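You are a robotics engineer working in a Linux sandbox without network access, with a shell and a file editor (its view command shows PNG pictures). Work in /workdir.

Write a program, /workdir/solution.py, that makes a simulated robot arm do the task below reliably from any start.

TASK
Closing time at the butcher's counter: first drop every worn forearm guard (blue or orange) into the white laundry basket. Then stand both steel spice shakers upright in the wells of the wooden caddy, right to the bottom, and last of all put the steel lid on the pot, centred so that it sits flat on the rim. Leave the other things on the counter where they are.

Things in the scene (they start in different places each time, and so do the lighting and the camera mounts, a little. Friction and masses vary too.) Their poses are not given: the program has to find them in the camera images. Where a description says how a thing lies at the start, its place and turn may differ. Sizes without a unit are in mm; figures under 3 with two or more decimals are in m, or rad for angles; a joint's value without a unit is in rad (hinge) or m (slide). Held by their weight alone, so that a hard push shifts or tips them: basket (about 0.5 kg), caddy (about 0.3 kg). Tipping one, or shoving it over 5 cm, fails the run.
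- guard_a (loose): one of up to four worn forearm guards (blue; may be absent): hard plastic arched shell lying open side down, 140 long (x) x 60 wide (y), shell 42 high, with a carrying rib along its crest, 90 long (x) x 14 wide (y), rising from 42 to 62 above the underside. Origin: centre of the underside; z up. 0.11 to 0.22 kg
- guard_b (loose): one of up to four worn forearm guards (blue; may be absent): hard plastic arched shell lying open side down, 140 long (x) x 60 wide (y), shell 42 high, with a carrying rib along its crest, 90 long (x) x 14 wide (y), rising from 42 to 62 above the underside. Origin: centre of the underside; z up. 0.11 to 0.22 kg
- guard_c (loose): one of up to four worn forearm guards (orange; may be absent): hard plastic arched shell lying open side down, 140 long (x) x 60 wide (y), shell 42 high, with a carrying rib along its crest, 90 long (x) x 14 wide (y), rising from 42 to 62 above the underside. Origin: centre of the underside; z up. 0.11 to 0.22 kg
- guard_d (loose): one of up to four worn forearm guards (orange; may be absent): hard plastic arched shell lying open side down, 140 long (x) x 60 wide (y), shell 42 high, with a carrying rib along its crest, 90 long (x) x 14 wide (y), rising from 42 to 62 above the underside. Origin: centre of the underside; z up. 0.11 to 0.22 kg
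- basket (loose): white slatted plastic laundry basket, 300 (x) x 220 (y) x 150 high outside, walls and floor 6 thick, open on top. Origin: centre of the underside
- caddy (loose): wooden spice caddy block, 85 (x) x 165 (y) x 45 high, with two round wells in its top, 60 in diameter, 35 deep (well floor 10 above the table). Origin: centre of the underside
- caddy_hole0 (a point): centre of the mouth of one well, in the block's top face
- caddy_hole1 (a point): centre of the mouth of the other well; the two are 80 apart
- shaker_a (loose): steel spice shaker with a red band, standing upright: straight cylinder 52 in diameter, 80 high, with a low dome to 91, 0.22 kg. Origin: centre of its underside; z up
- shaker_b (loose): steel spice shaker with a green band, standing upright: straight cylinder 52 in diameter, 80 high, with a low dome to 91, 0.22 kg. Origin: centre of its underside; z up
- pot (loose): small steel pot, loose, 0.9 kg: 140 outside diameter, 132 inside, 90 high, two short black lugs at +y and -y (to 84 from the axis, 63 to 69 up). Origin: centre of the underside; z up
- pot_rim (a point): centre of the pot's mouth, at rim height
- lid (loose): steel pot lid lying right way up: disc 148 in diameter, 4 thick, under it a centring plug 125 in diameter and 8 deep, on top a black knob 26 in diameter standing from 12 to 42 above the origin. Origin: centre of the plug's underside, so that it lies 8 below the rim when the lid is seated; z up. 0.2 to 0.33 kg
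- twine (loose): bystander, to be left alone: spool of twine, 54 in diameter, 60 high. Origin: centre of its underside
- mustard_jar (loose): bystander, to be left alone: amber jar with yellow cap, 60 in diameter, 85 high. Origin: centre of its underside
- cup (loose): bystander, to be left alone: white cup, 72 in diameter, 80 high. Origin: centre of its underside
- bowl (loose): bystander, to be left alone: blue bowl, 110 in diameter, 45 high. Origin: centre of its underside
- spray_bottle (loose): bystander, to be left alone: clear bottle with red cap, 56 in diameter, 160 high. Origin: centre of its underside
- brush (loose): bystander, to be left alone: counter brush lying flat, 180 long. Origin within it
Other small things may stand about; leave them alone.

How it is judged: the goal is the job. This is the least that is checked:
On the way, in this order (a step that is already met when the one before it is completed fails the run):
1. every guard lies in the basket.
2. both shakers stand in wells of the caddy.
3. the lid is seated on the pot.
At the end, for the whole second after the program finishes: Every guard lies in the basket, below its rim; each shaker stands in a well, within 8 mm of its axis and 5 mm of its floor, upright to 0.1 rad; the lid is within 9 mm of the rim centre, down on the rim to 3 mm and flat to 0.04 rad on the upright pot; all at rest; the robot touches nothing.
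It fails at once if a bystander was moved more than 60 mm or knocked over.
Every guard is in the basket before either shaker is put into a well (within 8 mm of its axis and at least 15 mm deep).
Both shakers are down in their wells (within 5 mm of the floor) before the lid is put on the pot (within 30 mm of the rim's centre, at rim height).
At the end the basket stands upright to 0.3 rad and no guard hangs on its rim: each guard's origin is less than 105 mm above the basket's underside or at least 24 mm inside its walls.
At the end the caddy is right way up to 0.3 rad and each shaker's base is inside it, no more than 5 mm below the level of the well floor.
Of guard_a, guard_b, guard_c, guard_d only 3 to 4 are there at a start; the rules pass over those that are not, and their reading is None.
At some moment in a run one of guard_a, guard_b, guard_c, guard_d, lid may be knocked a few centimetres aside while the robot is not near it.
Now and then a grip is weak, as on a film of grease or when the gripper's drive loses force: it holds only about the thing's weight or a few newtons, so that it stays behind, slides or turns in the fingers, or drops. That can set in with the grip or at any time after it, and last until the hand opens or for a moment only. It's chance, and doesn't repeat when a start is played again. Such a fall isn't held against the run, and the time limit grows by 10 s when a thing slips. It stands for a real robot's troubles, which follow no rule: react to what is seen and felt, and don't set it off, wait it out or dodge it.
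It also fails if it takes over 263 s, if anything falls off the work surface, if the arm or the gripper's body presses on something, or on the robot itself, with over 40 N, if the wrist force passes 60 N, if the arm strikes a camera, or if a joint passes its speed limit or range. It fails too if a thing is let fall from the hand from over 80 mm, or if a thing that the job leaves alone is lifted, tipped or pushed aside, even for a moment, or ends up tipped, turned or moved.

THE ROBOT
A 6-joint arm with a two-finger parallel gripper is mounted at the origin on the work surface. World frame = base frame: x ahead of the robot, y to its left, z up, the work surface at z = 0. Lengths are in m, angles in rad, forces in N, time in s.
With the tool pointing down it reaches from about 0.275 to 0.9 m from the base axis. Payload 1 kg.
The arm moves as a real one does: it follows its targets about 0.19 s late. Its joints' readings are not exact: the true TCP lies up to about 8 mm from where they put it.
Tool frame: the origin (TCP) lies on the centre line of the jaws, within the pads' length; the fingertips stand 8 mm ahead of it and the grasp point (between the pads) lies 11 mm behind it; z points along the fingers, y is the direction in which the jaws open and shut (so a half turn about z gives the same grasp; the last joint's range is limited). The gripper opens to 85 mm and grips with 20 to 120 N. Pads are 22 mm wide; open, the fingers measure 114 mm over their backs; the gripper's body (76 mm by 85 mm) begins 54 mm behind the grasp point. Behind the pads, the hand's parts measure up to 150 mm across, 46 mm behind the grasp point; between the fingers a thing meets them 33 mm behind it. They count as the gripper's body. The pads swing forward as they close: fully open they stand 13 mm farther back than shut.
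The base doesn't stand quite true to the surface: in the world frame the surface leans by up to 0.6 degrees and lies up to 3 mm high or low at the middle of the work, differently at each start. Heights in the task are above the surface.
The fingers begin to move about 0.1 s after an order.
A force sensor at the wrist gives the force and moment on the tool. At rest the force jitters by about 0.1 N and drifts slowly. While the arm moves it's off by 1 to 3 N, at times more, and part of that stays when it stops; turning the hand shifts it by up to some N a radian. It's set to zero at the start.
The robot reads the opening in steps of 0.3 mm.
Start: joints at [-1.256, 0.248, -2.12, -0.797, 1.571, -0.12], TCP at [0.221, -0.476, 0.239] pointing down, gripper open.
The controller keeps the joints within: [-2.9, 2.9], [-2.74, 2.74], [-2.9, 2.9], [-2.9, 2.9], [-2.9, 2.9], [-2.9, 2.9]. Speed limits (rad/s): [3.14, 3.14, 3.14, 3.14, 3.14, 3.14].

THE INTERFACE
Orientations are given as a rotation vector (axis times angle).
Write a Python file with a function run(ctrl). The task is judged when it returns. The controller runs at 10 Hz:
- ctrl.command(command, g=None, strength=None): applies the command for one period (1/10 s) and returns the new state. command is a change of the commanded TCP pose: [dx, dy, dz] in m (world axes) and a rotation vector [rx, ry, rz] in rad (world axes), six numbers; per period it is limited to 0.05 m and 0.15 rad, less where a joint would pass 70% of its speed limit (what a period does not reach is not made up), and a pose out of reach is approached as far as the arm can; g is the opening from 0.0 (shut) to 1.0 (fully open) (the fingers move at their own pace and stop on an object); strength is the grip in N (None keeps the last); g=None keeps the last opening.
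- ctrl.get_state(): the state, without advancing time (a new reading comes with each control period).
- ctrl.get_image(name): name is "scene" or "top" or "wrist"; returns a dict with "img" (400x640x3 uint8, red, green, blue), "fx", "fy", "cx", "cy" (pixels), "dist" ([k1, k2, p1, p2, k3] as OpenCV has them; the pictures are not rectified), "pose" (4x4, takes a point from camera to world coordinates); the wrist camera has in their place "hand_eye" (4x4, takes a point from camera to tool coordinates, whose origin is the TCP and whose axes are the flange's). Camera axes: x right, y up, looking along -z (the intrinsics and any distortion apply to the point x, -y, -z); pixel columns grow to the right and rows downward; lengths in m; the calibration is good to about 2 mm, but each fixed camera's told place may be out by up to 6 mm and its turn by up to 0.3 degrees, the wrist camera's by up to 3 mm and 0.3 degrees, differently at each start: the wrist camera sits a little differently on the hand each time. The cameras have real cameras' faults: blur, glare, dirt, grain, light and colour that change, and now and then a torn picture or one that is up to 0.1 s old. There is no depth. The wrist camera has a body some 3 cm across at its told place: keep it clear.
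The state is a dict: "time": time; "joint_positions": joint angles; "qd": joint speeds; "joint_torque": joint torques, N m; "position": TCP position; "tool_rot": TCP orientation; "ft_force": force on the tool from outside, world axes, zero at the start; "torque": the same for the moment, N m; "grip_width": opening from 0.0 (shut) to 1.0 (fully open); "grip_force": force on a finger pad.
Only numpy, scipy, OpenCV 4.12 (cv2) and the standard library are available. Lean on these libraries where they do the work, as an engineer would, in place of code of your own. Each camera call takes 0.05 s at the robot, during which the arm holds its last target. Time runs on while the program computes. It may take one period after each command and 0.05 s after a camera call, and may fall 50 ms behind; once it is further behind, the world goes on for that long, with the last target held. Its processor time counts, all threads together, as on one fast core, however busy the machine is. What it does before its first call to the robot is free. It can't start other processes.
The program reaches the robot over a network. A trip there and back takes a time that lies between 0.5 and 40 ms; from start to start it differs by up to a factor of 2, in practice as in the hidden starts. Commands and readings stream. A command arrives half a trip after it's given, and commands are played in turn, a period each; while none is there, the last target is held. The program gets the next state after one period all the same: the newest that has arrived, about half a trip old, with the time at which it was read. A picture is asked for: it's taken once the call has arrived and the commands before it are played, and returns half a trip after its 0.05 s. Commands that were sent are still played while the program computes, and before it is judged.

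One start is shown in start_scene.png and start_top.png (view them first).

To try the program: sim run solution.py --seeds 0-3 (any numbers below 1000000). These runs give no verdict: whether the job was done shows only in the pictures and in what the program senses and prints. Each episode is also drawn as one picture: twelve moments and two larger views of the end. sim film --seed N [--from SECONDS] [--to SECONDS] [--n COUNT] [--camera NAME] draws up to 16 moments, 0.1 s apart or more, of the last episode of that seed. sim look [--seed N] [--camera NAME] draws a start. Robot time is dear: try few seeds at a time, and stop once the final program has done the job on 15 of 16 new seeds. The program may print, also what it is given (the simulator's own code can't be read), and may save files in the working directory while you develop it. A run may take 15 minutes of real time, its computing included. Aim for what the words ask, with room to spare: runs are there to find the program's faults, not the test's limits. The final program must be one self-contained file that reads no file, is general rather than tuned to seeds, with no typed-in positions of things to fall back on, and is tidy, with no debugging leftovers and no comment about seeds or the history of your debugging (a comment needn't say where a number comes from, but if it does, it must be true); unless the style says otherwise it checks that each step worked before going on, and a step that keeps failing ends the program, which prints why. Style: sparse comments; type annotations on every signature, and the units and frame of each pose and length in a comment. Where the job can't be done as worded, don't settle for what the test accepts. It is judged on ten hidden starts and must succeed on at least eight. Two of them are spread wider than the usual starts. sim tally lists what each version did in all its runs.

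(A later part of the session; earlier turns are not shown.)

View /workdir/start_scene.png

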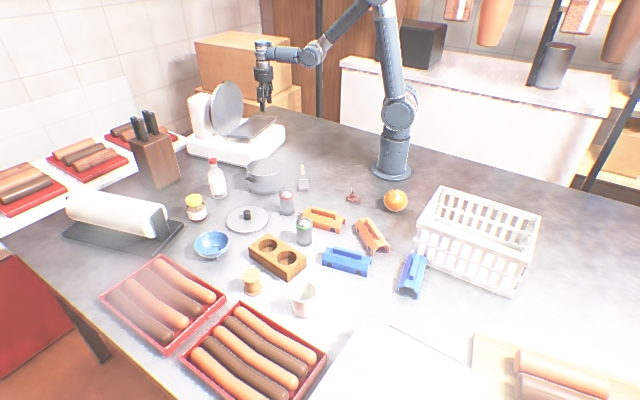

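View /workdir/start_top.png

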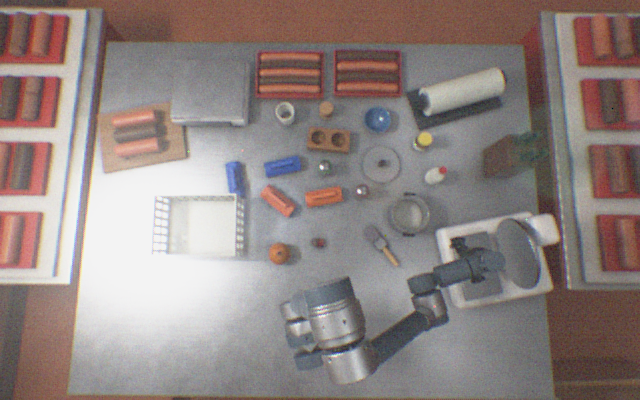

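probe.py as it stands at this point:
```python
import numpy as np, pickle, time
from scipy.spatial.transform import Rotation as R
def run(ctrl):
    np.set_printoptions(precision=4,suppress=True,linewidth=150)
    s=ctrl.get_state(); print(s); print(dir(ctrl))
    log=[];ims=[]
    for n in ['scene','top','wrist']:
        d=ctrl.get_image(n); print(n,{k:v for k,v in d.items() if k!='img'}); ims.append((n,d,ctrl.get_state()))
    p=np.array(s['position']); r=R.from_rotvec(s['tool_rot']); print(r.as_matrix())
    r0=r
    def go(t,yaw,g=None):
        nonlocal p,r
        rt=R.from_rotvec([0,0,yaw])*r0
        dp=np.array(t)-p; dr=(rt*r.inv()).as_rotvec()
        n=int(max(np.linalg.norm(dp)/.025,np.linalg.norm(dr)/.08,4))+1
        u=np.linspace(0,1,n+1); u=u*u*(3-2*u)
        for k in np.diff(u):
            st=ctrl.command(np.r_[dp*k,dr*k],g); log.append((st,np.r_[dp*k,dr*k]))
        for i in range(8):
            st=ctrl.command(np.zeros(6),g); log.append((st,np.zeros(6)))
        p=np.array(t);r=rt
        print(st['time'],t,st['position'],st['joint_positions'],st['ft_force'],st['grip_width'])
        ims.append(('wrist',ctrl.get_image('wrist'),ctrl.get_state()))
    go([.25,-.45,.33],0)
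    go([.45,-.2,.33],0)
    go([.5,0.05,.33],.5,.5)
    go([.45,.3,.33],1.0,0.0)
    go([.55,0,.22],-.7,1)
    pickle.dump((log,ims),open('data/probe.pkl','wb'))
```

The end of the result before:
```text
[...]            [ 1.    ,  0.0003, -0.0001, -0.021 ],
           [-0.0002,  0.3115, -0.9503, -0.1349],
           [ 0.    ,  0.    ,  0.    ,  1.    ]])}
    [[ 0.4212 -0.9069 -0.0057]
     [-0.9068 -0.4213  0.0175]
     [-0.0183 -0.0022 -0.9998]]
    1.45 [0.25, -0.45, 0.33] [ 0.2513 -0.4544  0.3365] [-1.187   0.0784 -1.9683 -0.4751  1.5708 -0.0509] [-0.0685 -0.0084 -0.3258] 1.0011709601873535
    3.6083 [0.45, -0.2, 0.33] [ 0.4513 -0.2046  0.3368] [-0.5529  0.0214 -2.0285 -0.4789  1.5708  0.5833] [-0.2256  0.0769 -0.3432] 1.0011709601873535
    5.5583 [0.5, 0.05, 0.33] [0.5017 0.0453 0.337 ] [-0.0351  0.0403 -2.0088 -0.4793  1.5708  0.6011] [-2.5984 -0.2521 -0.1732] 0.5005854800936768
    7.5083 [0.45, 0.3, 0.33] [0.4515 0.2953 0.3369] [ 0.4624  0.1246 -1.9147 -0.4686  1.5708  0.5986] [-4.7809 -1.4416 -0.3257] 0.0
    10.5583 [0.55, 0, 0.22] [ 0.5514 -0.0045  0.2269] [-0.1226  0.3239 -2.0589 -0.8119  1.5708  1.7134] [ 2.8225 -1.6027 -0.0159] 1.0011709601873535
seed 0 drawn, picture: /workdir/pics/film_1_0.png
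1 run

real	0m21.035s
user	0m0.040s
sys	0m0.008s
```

```bash
cd /workdir; cat > a.py <<'E'
import pickle,cv2,numpy as np
from scipy.spatial.transform import Rotation as R
np.set_printoptions(precision=4,suppress=True,linewidth=170)
log,ims=pickle.load(open('data/probe.pkl','rb'))
w=[d['img'][...,::-1] for n,d,s in ims if n=='wrist']
cv2.imwrite('m1.png',np.vstack([np.hstack(w[:3]),np.hstack(w[3:])]))
c=np.zeros(3)
for s,u in log[:75]:
    c+=u[:3]
    print(round(s['time'],3),c,s['position'],R.from_rotvec(s['tool_rot']).as_matrix()[:,2],s['ft_force'],round(s['grip_width'],3),round(s['grip_force'],1))
E
python3 a.py
```

View /workdir/m1.png

View /workdir/pics/film_1_0.png

```text
0.25 [0.0032 0.0022 0.0101] [ 0.2197 -0.4715  0.2324] [-0.0057  0.0178 -0.9998] [ 0.0704 -0.2307 -0.4208] 1.001 0.0
0.35 [0.0107 0.0076 0.0343] [ 0.2206 -0.4709  0.2376] [-0.0062  0.018  -0.9998] [-0.5807  0.692  -1.3889] 1.001 0.0
0.45 [0.0196 0.014  0.0632] [ 0.2257 -0.4691  0.2542] [-0.0049  0.0137 -0.9999] [-0.0877 -0.182  -0.3248] 1.001 0.0
0.55 [0.0272 0.0193 0.0874] [ 0.2331 -0.465   0.2772] [-0.0042  0.0119 -0.9999] [-0.2561  0.4034 -1.507 ] 1.001 0.0
0.65 [0.0303 0.0216 0.0976] [ 0.241  -0.4608  0.3024] [-0.0024  0.0071 -1.    ] [-0.0501  1.0282  0.5286] 1.001 0.0
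0.75 [0.0303 0.0216 0.0976] [ 0.2466 -0.4572  0.3208] [-0.0012  0.0039 -1.    ] [-0.5562 -0.1781  1.2406] 1.001 0.0
0.85 [0.0303 0.0216 0.0976] [ 0.2489 -0.4548  0.3288] [-0.0019  0.005  -1.    ] [ 0.0631 -0.1402  0.2834] 1.001 0.0
0.95 [0.0303 0.0216 0.0976] [ 0.2499 -0.454   0.332 ] [-0.0023  0.0057 -1.    ] [-0.1551 -0.2414 -0.3603] 1.001 0.0
1.05 [0.0303 0.0216 0.0976] [ 0.2505 -0.4541  0.3339] [-0.0017  0.0043 -1.    ] [-0.064   0.04   -0.2346] 1.001 0.0
1.15 [0.0303 0.0216 0.0976] [ 0.2509 -0.4542  0.3351] [-0.0012  0.003  -1.    ] [ 0.0539  0.0764 -0.3959] 1.001 0.0
1.25 [0.0303 0.0216 0.0976] [ 0.2511 -0.4543  0.3358] [-0.0008  0.002  -1.    ] [-0.0746  0.0517 -0.3685] 1.001 0.0
1.35 [0.0303 0.0216 0.0976] [ 0.2513 -0.4544  0.3362] [-0.0005  0.0012 -1.    ] [-0.0449  0.0069 -0.3826] 1.001 0.0
1.45 [0.0303 0.0216 0.0976] [ 0.2513 -0.4544  0.3365] [-0.0003  0.0008 -1.    ] [-0.0685 -0.0084 -0.3258] 1.001 0.0
1.608 [0.0337 0.0258 0.0976] [ 0.2515 -0.4544  0.3367] [-0.0003  0.0002 -1.    ] [-0.2988  0.0664 -0.3246] 1.001 0.0
1.708 [0.0431 0.0375 0.0976] [ 0.2537 -0.453   0.3379] [ 0.0003 -0.002  -1.    ] [-0.4966 -0.4599 -0.5546] 1.001 0.0
1.808 [0.0574 0.0554 0.0976] [ 0.2597 -0.446   0.3386] [ 0.0007 -0.0029 -1.    ] [-0.8676 -0.4869 -0.4123] 1.001 0.0
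1.908 [0.0755 0.078  0.0976] [ 0.2702 -0.4319  0.3373] [-0.0006  0.0003 -1.    ] [-0.3639 -0.825  -0.3839] 1.001 0.0
2.008 [0.0963 0.1041 0.0976] [ 0.2851 -0.4134  0.3375] [-0.0007  0.0006 -1.    ] [-0.1826 -0.906  -0.2052] 1.001 0.0
2.108 [0.1188 0.1322 0.0976] [ 0.3036 -0.3907  0.3375] [-0.0008  0.0008 -1.    ] [-0.4948 -0.1913 -0.0757] 1.001 0.0
2.208 [0.1418 0.161  0.0976] [ 0.3244 -0.365   0.3376] [-0.0008  0.0008 -1.    ] [-1.5448 -0.3893 -0.1739] 1.001 0.0
2.308 [0.1643 0.1891 0.0976] [ 0.3465 -0.3376  0.3377] [-0.0005  0.0006 -1.    ] [-0.3655  0.7464  0.6456] 1.001 0.0
2.408 [0.1852 0.2151 0.0976] [ 0.3689 -0.3098  0.3378] [-0.0004  0.0006 -1.    ] [ 0.5725  0.1548 -0.5069] 1.001 0.0
2.508 [0.2033 0.2378 0.0976] [ 0.39   -0.2826  0.3377] [-0.0004  0.0007 -1.    ] [-0.3669 -0.5724 -0.9887] 1.001 0.0
2.608 [0.2176 0.2557 0.0976] [ 0.4083 -0.2568  0.3376] [-0.0006  0.0011 -1.    ] [-0.0021  0.4088 -0.5822] 1.001 0.0
2.708 [0.2269 0.2674 0.0976] [ 0.4246 -0.2356  0.3376] [-0.0006  0.0011 -1.    ] [ 0.2625  1.2246 -0.8333] 1.001 0.0
2.808 [0.2303 0.2716 0.0976] [ 0.4371 -0.2195  0.3376] [-0.0006  0.0012 -1.    ] [ 0.749   0.8211 -0.4801] 1.001 0.0
2.908 [0.2303 0.2716 0.0976] [ 0.4447 -0.2097  0.3374] [-0.0008  0.0012 -1.    ] [ 0.6595  0.5527 -0.2662] 1.001 0.0
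3.008 [0.2303 0.2716 0.0976] [ 0.4483 -0.2059  0.337 ] [-0.0015  0.0012 -1.    ] [-0.2141  0.0251 -0.2486] 1.001 0.0
3.108 [0.2303 0.2716 0.0976] [ 0.4499 -0.205   0.3369] [-0.0009  0.0007 -1.    ] [ 0.2719  0.3867 -0.2907] 1.001 0.0
3.208 [0.2303 0.2716 0.0976] [ 0.4506 -0.2048  0.3368] [-0.0007  0.0005 -1.    ] [-0.0736 -0.0622 -0.4125] 1.001 0.0
3.308 [0.2303 0.2716 0.0976] [ 0.4509 -0.2047  0.3368] [-0.0006  0.0004 -1.    ] [ 0.0287 -0.0661 -0.3723] 1.001 0.0
3.408 [0.2303 0.2716 0.0976] [ 0.4511 -0.2047  0.3368] [-0.0004  0.0003 -1.    ] [-0.222  -0.0816 -0.2796] 1.001 0.0
3.508 [0.2303 0.2716 0.0976] [ 0.4513 -0.2046  0.3368] [-0.0003  0.0002 -1.    ] [-0.0805  0.0446 -0.3751] 1.001 0.0
3.608 [0.2303 0.2716 0.0976] [ 0.4513 -0.2046  0.3368] [-0.0002  0.0002 -1.    ] [-0.2256  0.0769 -0.3432] 1.001 0.0
3.758 [0.2315 0.2774 0.0976] [ 0.4515 -0.2044  0.3368] [-0.0002 -0.0001 -1.    ] [-0.245  -0.4014 -0.2251] 1.001 0.0
3.858 [0.2347 0.2934 0.0976] [ 0.4528 -0.2016  0.3368] [-0.0003 -0.0004 -1.    ] [-0.4342 -0.9062 -0.2737] 0.858 0.0
3.958 [0.2394 0.3172 0.0976] [ 0.4556 -0.1921  0.3368] [-0.0004 -0.0006 -1.    ] [-0.6393 -0.7791 -0.4001] 0.691 0.0
4.058 [0.2453 0.3467 0.0976] [ 0.459  -0.1741  0.3366] [-0.0006 -0.0002 -1.    ] [-0.5327 -1.1466  0.4059] 0.517 0.0
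4.158 [0.2519 0.3796 0.0976] [ 0.4643 -0.1499  0.3369] [-0.0001 -0.0003 -1.    ] [-0.6482 -2.2292 -0.631 ] 0.501 0.0
4.258 [0.2587 0.4136 0.0976] [ 0.4704 -0.1208  0.337 ] [ 0.0002 -0.0003 -1.    ] [-0.8676 -1.0496  0.5274] 0.501 0.0
4.358 [0.2653 0.4465 0.0976] [ 0.477  -0.0888  0.3371] [ 0.0005 -0.0001 -1.    ] [-1.2402 -0.1277 -0.8223] 0.501 0.0
4.458 [0.2712 0.4759 0.0976] [ 0.4821 -0.0557  0.337 ] [ 0.0002  0.0002 -1.    ] [-1.1814  1.0143 -0.9845] 0.501 0.0
4.558 [0.276  0.4998 0.0976] [ 0.4877 -0.0247  0.3369] [ 0.0001  0.0003 -1.    ] [-1.3573  1.4829 -0.9972] 0.501 0.0
4.658 [0.2792 0.5158 0.0976] [0.493  0.0025 0.3371] [ 0.0006  0.0005 -1.    ] [-1.5646  0.0978 -0.4289] 0.501 0.0
4.758 [0.2803 0.5216 0.0976] [0.4968 0.0237 0.337 ] [ 0.0006  0.0007 -1.    ] [-2.4346  0.468  -0.0062] 0.501 0.0
4.858 [0.2803 0.5216 0.0976] [0.4992 0.0369 0.337 ] [ 0.0007  0.0006 -1.    ] [-2.1375  0.4707 -0.3846] 0.501 0.0
4.958 [0.2803 0.5216 0.0976] [0.5005 0.0424 0.337 ] [ 0.0009  0.0002 -1.    ] [-2.4658  0.2785 -0.1732] 0.501 0.0
5.058 [0.2803 0.5216 0.0976] [0.5011 0.0442 0.337 ] [ 0.0009  0.0001 -1.    ] [-2.6004 -0.1823 -0.4324] 0.501 0.0
5.158 [0.2803 0.5216 0.0976] [0.5014 0.0448 0.3371] [ 0.001  0.    -1.   ] [-2.8446 -0.3033 -0.4506] 0.501 0.0
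5.258 [0.2803 0.5216 0.0976] [0.5015 0.045  0.3371] [ 0.0011 -0.     -1.    ] [-2.6549 -0.3062 -0.1743] 0.501 0.0
5.358 [0.2803 0.5216 0.0976] [0.5016 0.0451 0.337 ] [ 0.001 -0.    -1.   ] [-2.7048 -0.1824 -0.1222] 0.501 0.0
5.458 [0.2803 0.5216 0.0976] [0.5016 0.0452 0.337 ] [ 0.001 -0.    -1.   ] [-2.734  -0.3518 -0.2244] 0.501 0.0
5.558 [0.2803 0.5216 0.0976] [0.5017 0.0453 0.337 ] [ 0.001  0.    -1.   ] [-2.5984 -0.2521 -0.1732] 0.501 0.0
5.708 [0.2792 0.5274 0.0976] [0.5017 0.0456 0.3371] [ 0.0011 -0.0002 -1.    ] [-2.5117 -0.8925 -0.0846] 0.501 0.0
5.808 [0.276  0.5434 0.0976] [0.5014 0.0487 0.337 ] [ 0.001  -0.0006 -1.    ] [-2.2976 -1.191  -0.1367] 0.344 0.0
5.908 [0.2712 0.5672 0.0976] [0.5003 0.0587 0.337 ] [ 0.001  -0.0006 -1.    ] [-2.2352 -1.6844 -0.0352] 0.17 0.0
6.008 [0.2653 0.5967 0.0976] [0.4974 0.0765 0.3369] [ 0.0007 -0.0004 -1.    ] [-2.647  -0.6334  0.284 ] 0.007 0.0
6.108 [0.2587 0.6296 0.0976] [0.4928 0.1008 0.3369] [ 0.0008 -0.0002 -1.    ] [-2.6312 -0.7483  0.0339] 0.0 0.0
6.208 [0.2519 0.6636 0.0976] [0.486  0.13   0.3369] [ 0.0007 -0.     -1.    ] [-4.2331 -1.365   0.2301] 0.0 0.0
6.308 [0.2453 0.6965 0.0976] [0.4793 0.1618 0.3371] [ 0.0014  0.0002 -1.    ] [-4.711  -1.7115 -0.3587] 0.0 0.0
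6.408 [0.2394 0.7259 0.0976] [0.473  0.1945 0.3374] [ 0.0021  0.0007 -1.    ] [-4.213  -0.6753 -0.3196] 0.0 0.0
6.508 [0.2347 0.7498 0.0976] [0.4666 0.2255 0.3373] [ 0.0016  0.0009 -1.    ] [-5.9019 -1.0706 -0.6613] 0.0 0.0
6.608 [0.2315 0.7658 0.0976] [0.4608 0.2527 0.3371] [ 0.0012  0.0011 -1.    ] [-4.9477 -0.6297 -0.2754] 0.0 0.0
6.708 [0.2303 0.7716 0.0976] [0.4562 0.2738 0.3369] [ 0.0009  0.0011 -1.    ] [-3.9159 -0.2828  0.4333] 0.0 0.0
6.808 [0.2303 0.7716 0.0976] [0.4531 0.2868 0.3367] [ 0.0003  0.0008 -1.    ] [-4.7467 -0.979  -0.3326] 0.0 0.0
6.908 [0.2303 0.7716 0.0976] [0.452  0.2923 0.3367] [ 0.0002  0.0004 -1.    ] [-5.0696 -0.8882  0.0466] 0.0 0.0
7.008 [0.2303 0.7716 0.0976] [0.4517 0.2941 0.3369] [ 0.0002  0.0003 -1.    ] [-4.8215 -1.4937 -0.0865] 0.0 0.0
7.108 [0.2303 0.7716 0.0976] [0.4516 0.2947 0.3369] [ 0.0003  0.0002 -1.    ] [-4.8602 -1.3586 -0.2368] 0.0 0.0
7.208 [0.2303 0.7716 0.0976] [0.4516 0.295  0.3369] [ 0.0002  0.0001 -1.    ] [-4.8433 -1.4831 -0.1985] 0.0 0.0
7.308 [0.2303 0.7716 0.0976] [0.4516 0.2952 0.3369] [ 0.0001  0.0001 -1.    ] [-4.6539 -1.481  -0.2798] 0.0 0.0
7.408 [0.2303 0.7716 0.0976] [0.4515 0.2953 0.3369] [ 0.0001  0.0001 -1.    ] [-4.8513 -1.5273 -0.2009] 0.0 0.0
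7.508 [0.2303 0.7716 0.0976] [0.4515 0.2953 0.3369] [ 0.0001  0.0001 -1.    ] [-4.7809 -1.4416 -0.3257] 0.0 0.0
7.658 [0.2309 0.7698 0.0969] [0.4515 0.2954 0.3369] [ 0.  0. -1.] [-4.6881 -1.4523 -0.2764] 0.0 0.0
7.758 [0.2326 0.7646 0.095 ] [0.4515 0.2954 0.3369] [-0.  0. -1.] [-4.768  -1.2988 -0.2026] 0.157 0.0
7.858 [0.2354 0.7564 0.092 ] [0.4526 0.293  0.3363] [-0.0004  0.     -1.    ] [-4.3638 -1.0047  0.8752] 0.33 0.0
```

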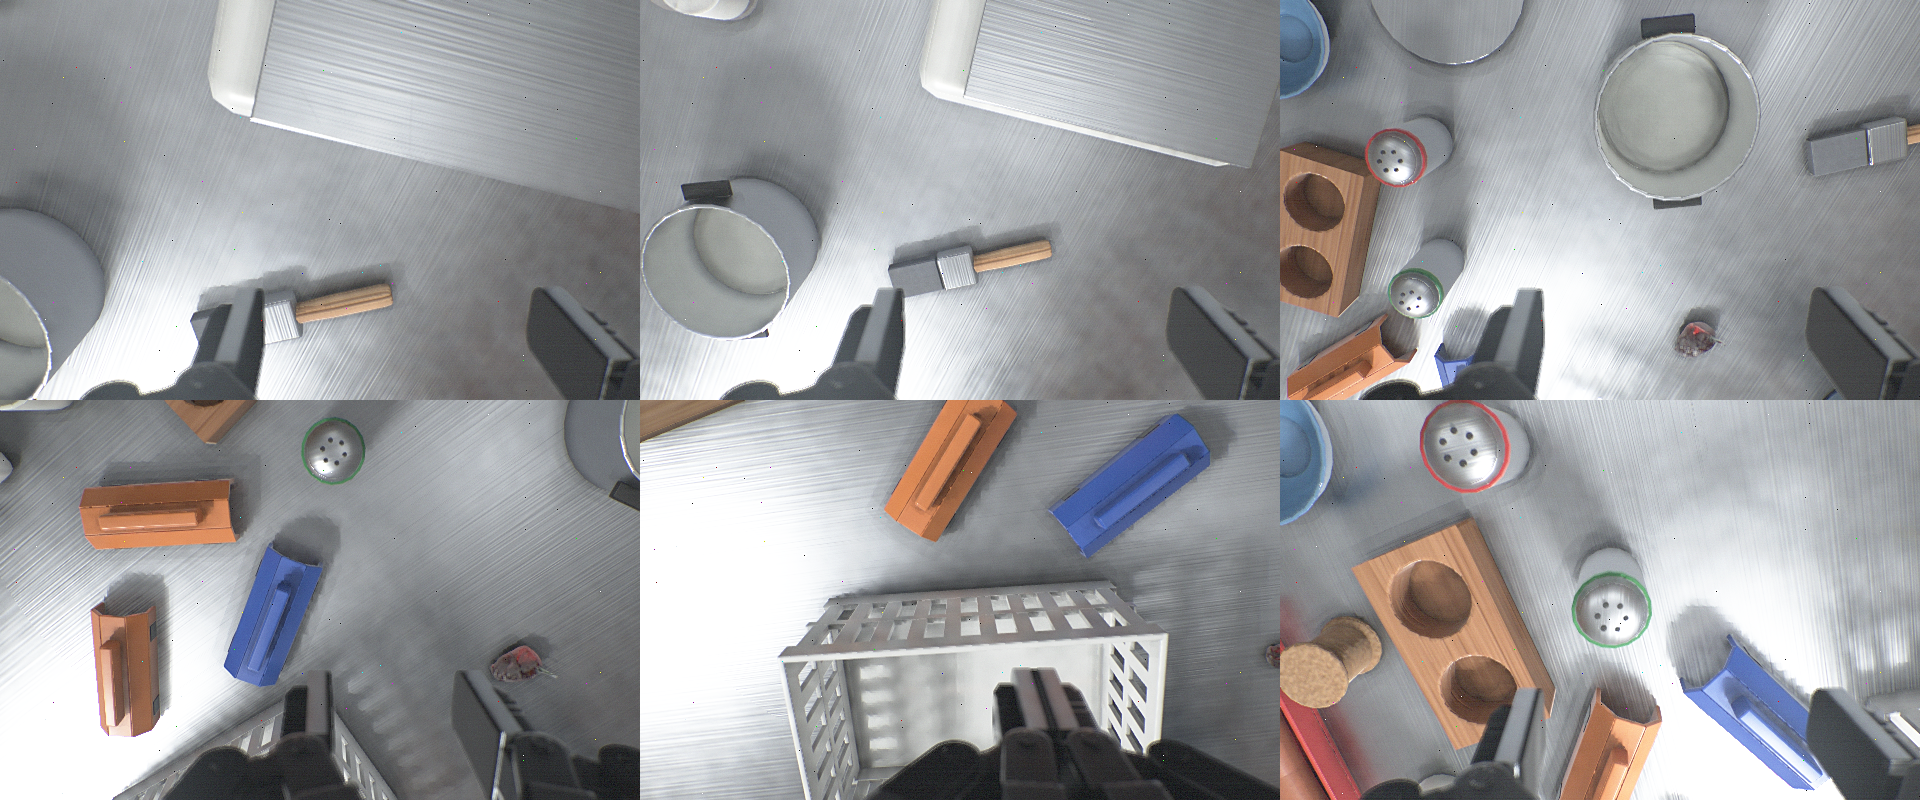

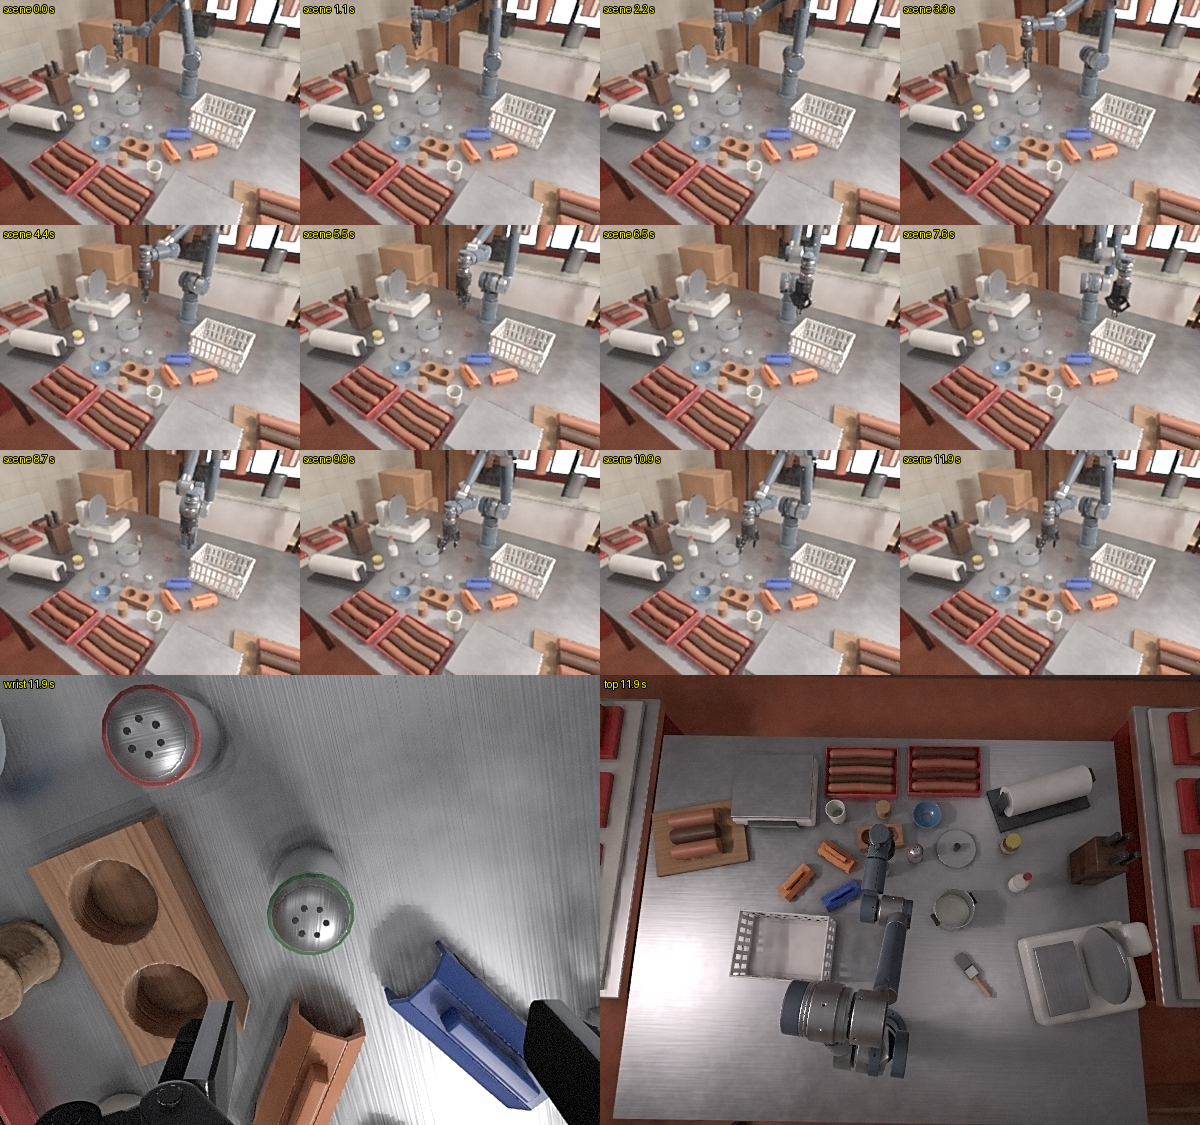

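```bash
cd /workdir; cat > probe.py <<'E'
import numpy as np, pickle, time, os
from scipy.spatial.transform import Rotation as R
def run(ctrl):
    np.set_printoptions(precision=4,suppress=True,linewidth=150)
    ims=[]
    def grab(n):
        ds=[ctrl.get_image(n) for i in range(3)]
        ims.append((n,ds,ctrl.get_state()))
    grab('top');grab('scene')
    for i in range(6): s=ctrl.command(np.zeros(6))
    p=np.array(s['position']); r=R.from_rotvec(s['tool_rot'])
    def go(t,yaw,pitch,wait=5):
        nonlocal p,r
        rt=R.from_rotvec([0,0,yaw])*R.from_rotvec([0,-pitch,0])*R.from_rotvec([np.pi,0,0])
        dp=np.array(t)-p; dr=(rt*r.inv()).as_rotvec()
        n=int(max(np.linalg.norm(dp)/.028,np.linalg.norm(dr)/.08,4))+1
        u=np.linspace(0,1,n+1); u=u*u*(3-2*u)
        for k in np.diff(u): st=ctrl.command(np.r_[dp*k,dr*k])
        for i in range(wait): st=ctrl.command(np.zeros(6))
        p=np.array(t);r=rt
        if wait: grab('wrist')
        return st
    go([.25,-.47,.36],-1.1,0,0)
    for az,rad in [(-.6,.56),(-.15,.58),(.3,.56),(.85,.58)]:
        st=go([rad*np.cos(az),rad*np.sin(az),.44],az,.25)
    print(st['time'],st['position'],p,st['joint_positions'])
    k=len([f for f in os.listdir('data') if f.startswith('sv')])
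    key=int(abs(ims[0][1][0]['pose'][0,3])*1e5)
    pickle.dump(ims,open(f'data/sv_{key}.pkl','wb')); print(key)
E
time sim run probe.py --seeds 5-12 | grep -v drawn
```

```text
seed 5: ran (9.52 s)
  peaks (forces smoothed over 0.04 s; joint_speed as a share of its limit): {'wrist_N': 1.84, 'joint_speed': 0.3}
  printed:
    8.0667 [0.3845 0.4307 0.447 ] [0.3828 0.4357 0.44  ] [ 0.7207  0.0414 -1.835  -0.5724  1.6028 -0.1234]
    22342
seed 6: ran (9.52 s)
  peaks (forces smoothed over 0.04 s; joint_speed as a share of its limit): {'wrist_N': 1.47, 'joint_speed': 0.3}
  printed:
    8.075 [0.3844 0.4312 0.4441] [0.3828 0.4357 0.44  ] [ 0.7213  0.0453 -1.8359 -0.572   1.6027 -0.123 ]
    22498
seed 7: ran (9.53 s)
  peaks (forces smoothed over 0.04 s; joint_speed as a share of its limit): {'wrist_N': 1.53, 'joint_speed': 0.3}
  printed:
    8.075 [0.3834 0.434  0.4412] [0.3828 0.4357 0.44  ] [ 0.7269  0.0526 -1.8322 -0.5686  1.6012 -0.118 ]
    19754
seed 8: ran (9.52 s)
  peaks (forces smoothed over 0.04 s; joint_speed as a share of its limit): {'wrist_N': 1.45, 'joint_speed': 0.3}
  printed:
    8.0667 [0.3844 0.4312 0.4441] [0.3828 0.4357 0.44  ] [ 0.7214  0.0454 -1.8359 -0.5719  1.6027 -0.1229]
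    22430
seed 9: ran (9.52 s)
  peaks (forces smoothed over 0.04 s; joint_speed as a share of its limit): {'wrist_N': 1.83, 'joint_speed': 0.3}
  printed:
    8.0667 [0.3845 0.4308 0.447 ] [0.3828 0.4357 0.44  ] [ 0.7207  0.0415 -1.8349 -0.5724  1.6029 -0.1235]
    24362
seed 10: ran (9.52 s)
  peaks (forces smoothed over 0.04 s; joint_speed as a share of its limit): {'wrist_N': 1.51, 'joint_speed': 0.3}
  printed:
    8.0667 [0.3835 0.4342 0.4415] [0.3828 0.4357 0.44  ] [ 0.7268  0.0526 -1.8321 -0.5695  1.6013 -0.1181]
    22537
seed 11: ran (9.54 s)
  peaks (forces smoothed over 0.04 s; joint_speed as a share of its limit): {'wrist_N': 1.45, 'joint_speed': 0.3}
  printed:
    8.0833 [0.3844 0.4312 0.4441] [0.3828 0.4357 0.44  ] [ 0.7214  0.0454 -1.8359 -0.5719  1.6026 -0.1228]
    22507
seed 12: ran (9.53 s)
  peaks (forces smoothed over 0.04 s; joint_speed as a share of its limit): {'wrist_N': 1.83, 'joint_speed': 0.3}
  printed:
    8.075 [0.3845 0.4308 0.447 ] [0.3828 0.4357 0.44  ] [ 0.7207  0.0414 -1.8349 -0.5723  1.6028 -0.1234]
    21834
8 run

real	0m53.439s
user	0m0.058s
sys	0m0.000s
```

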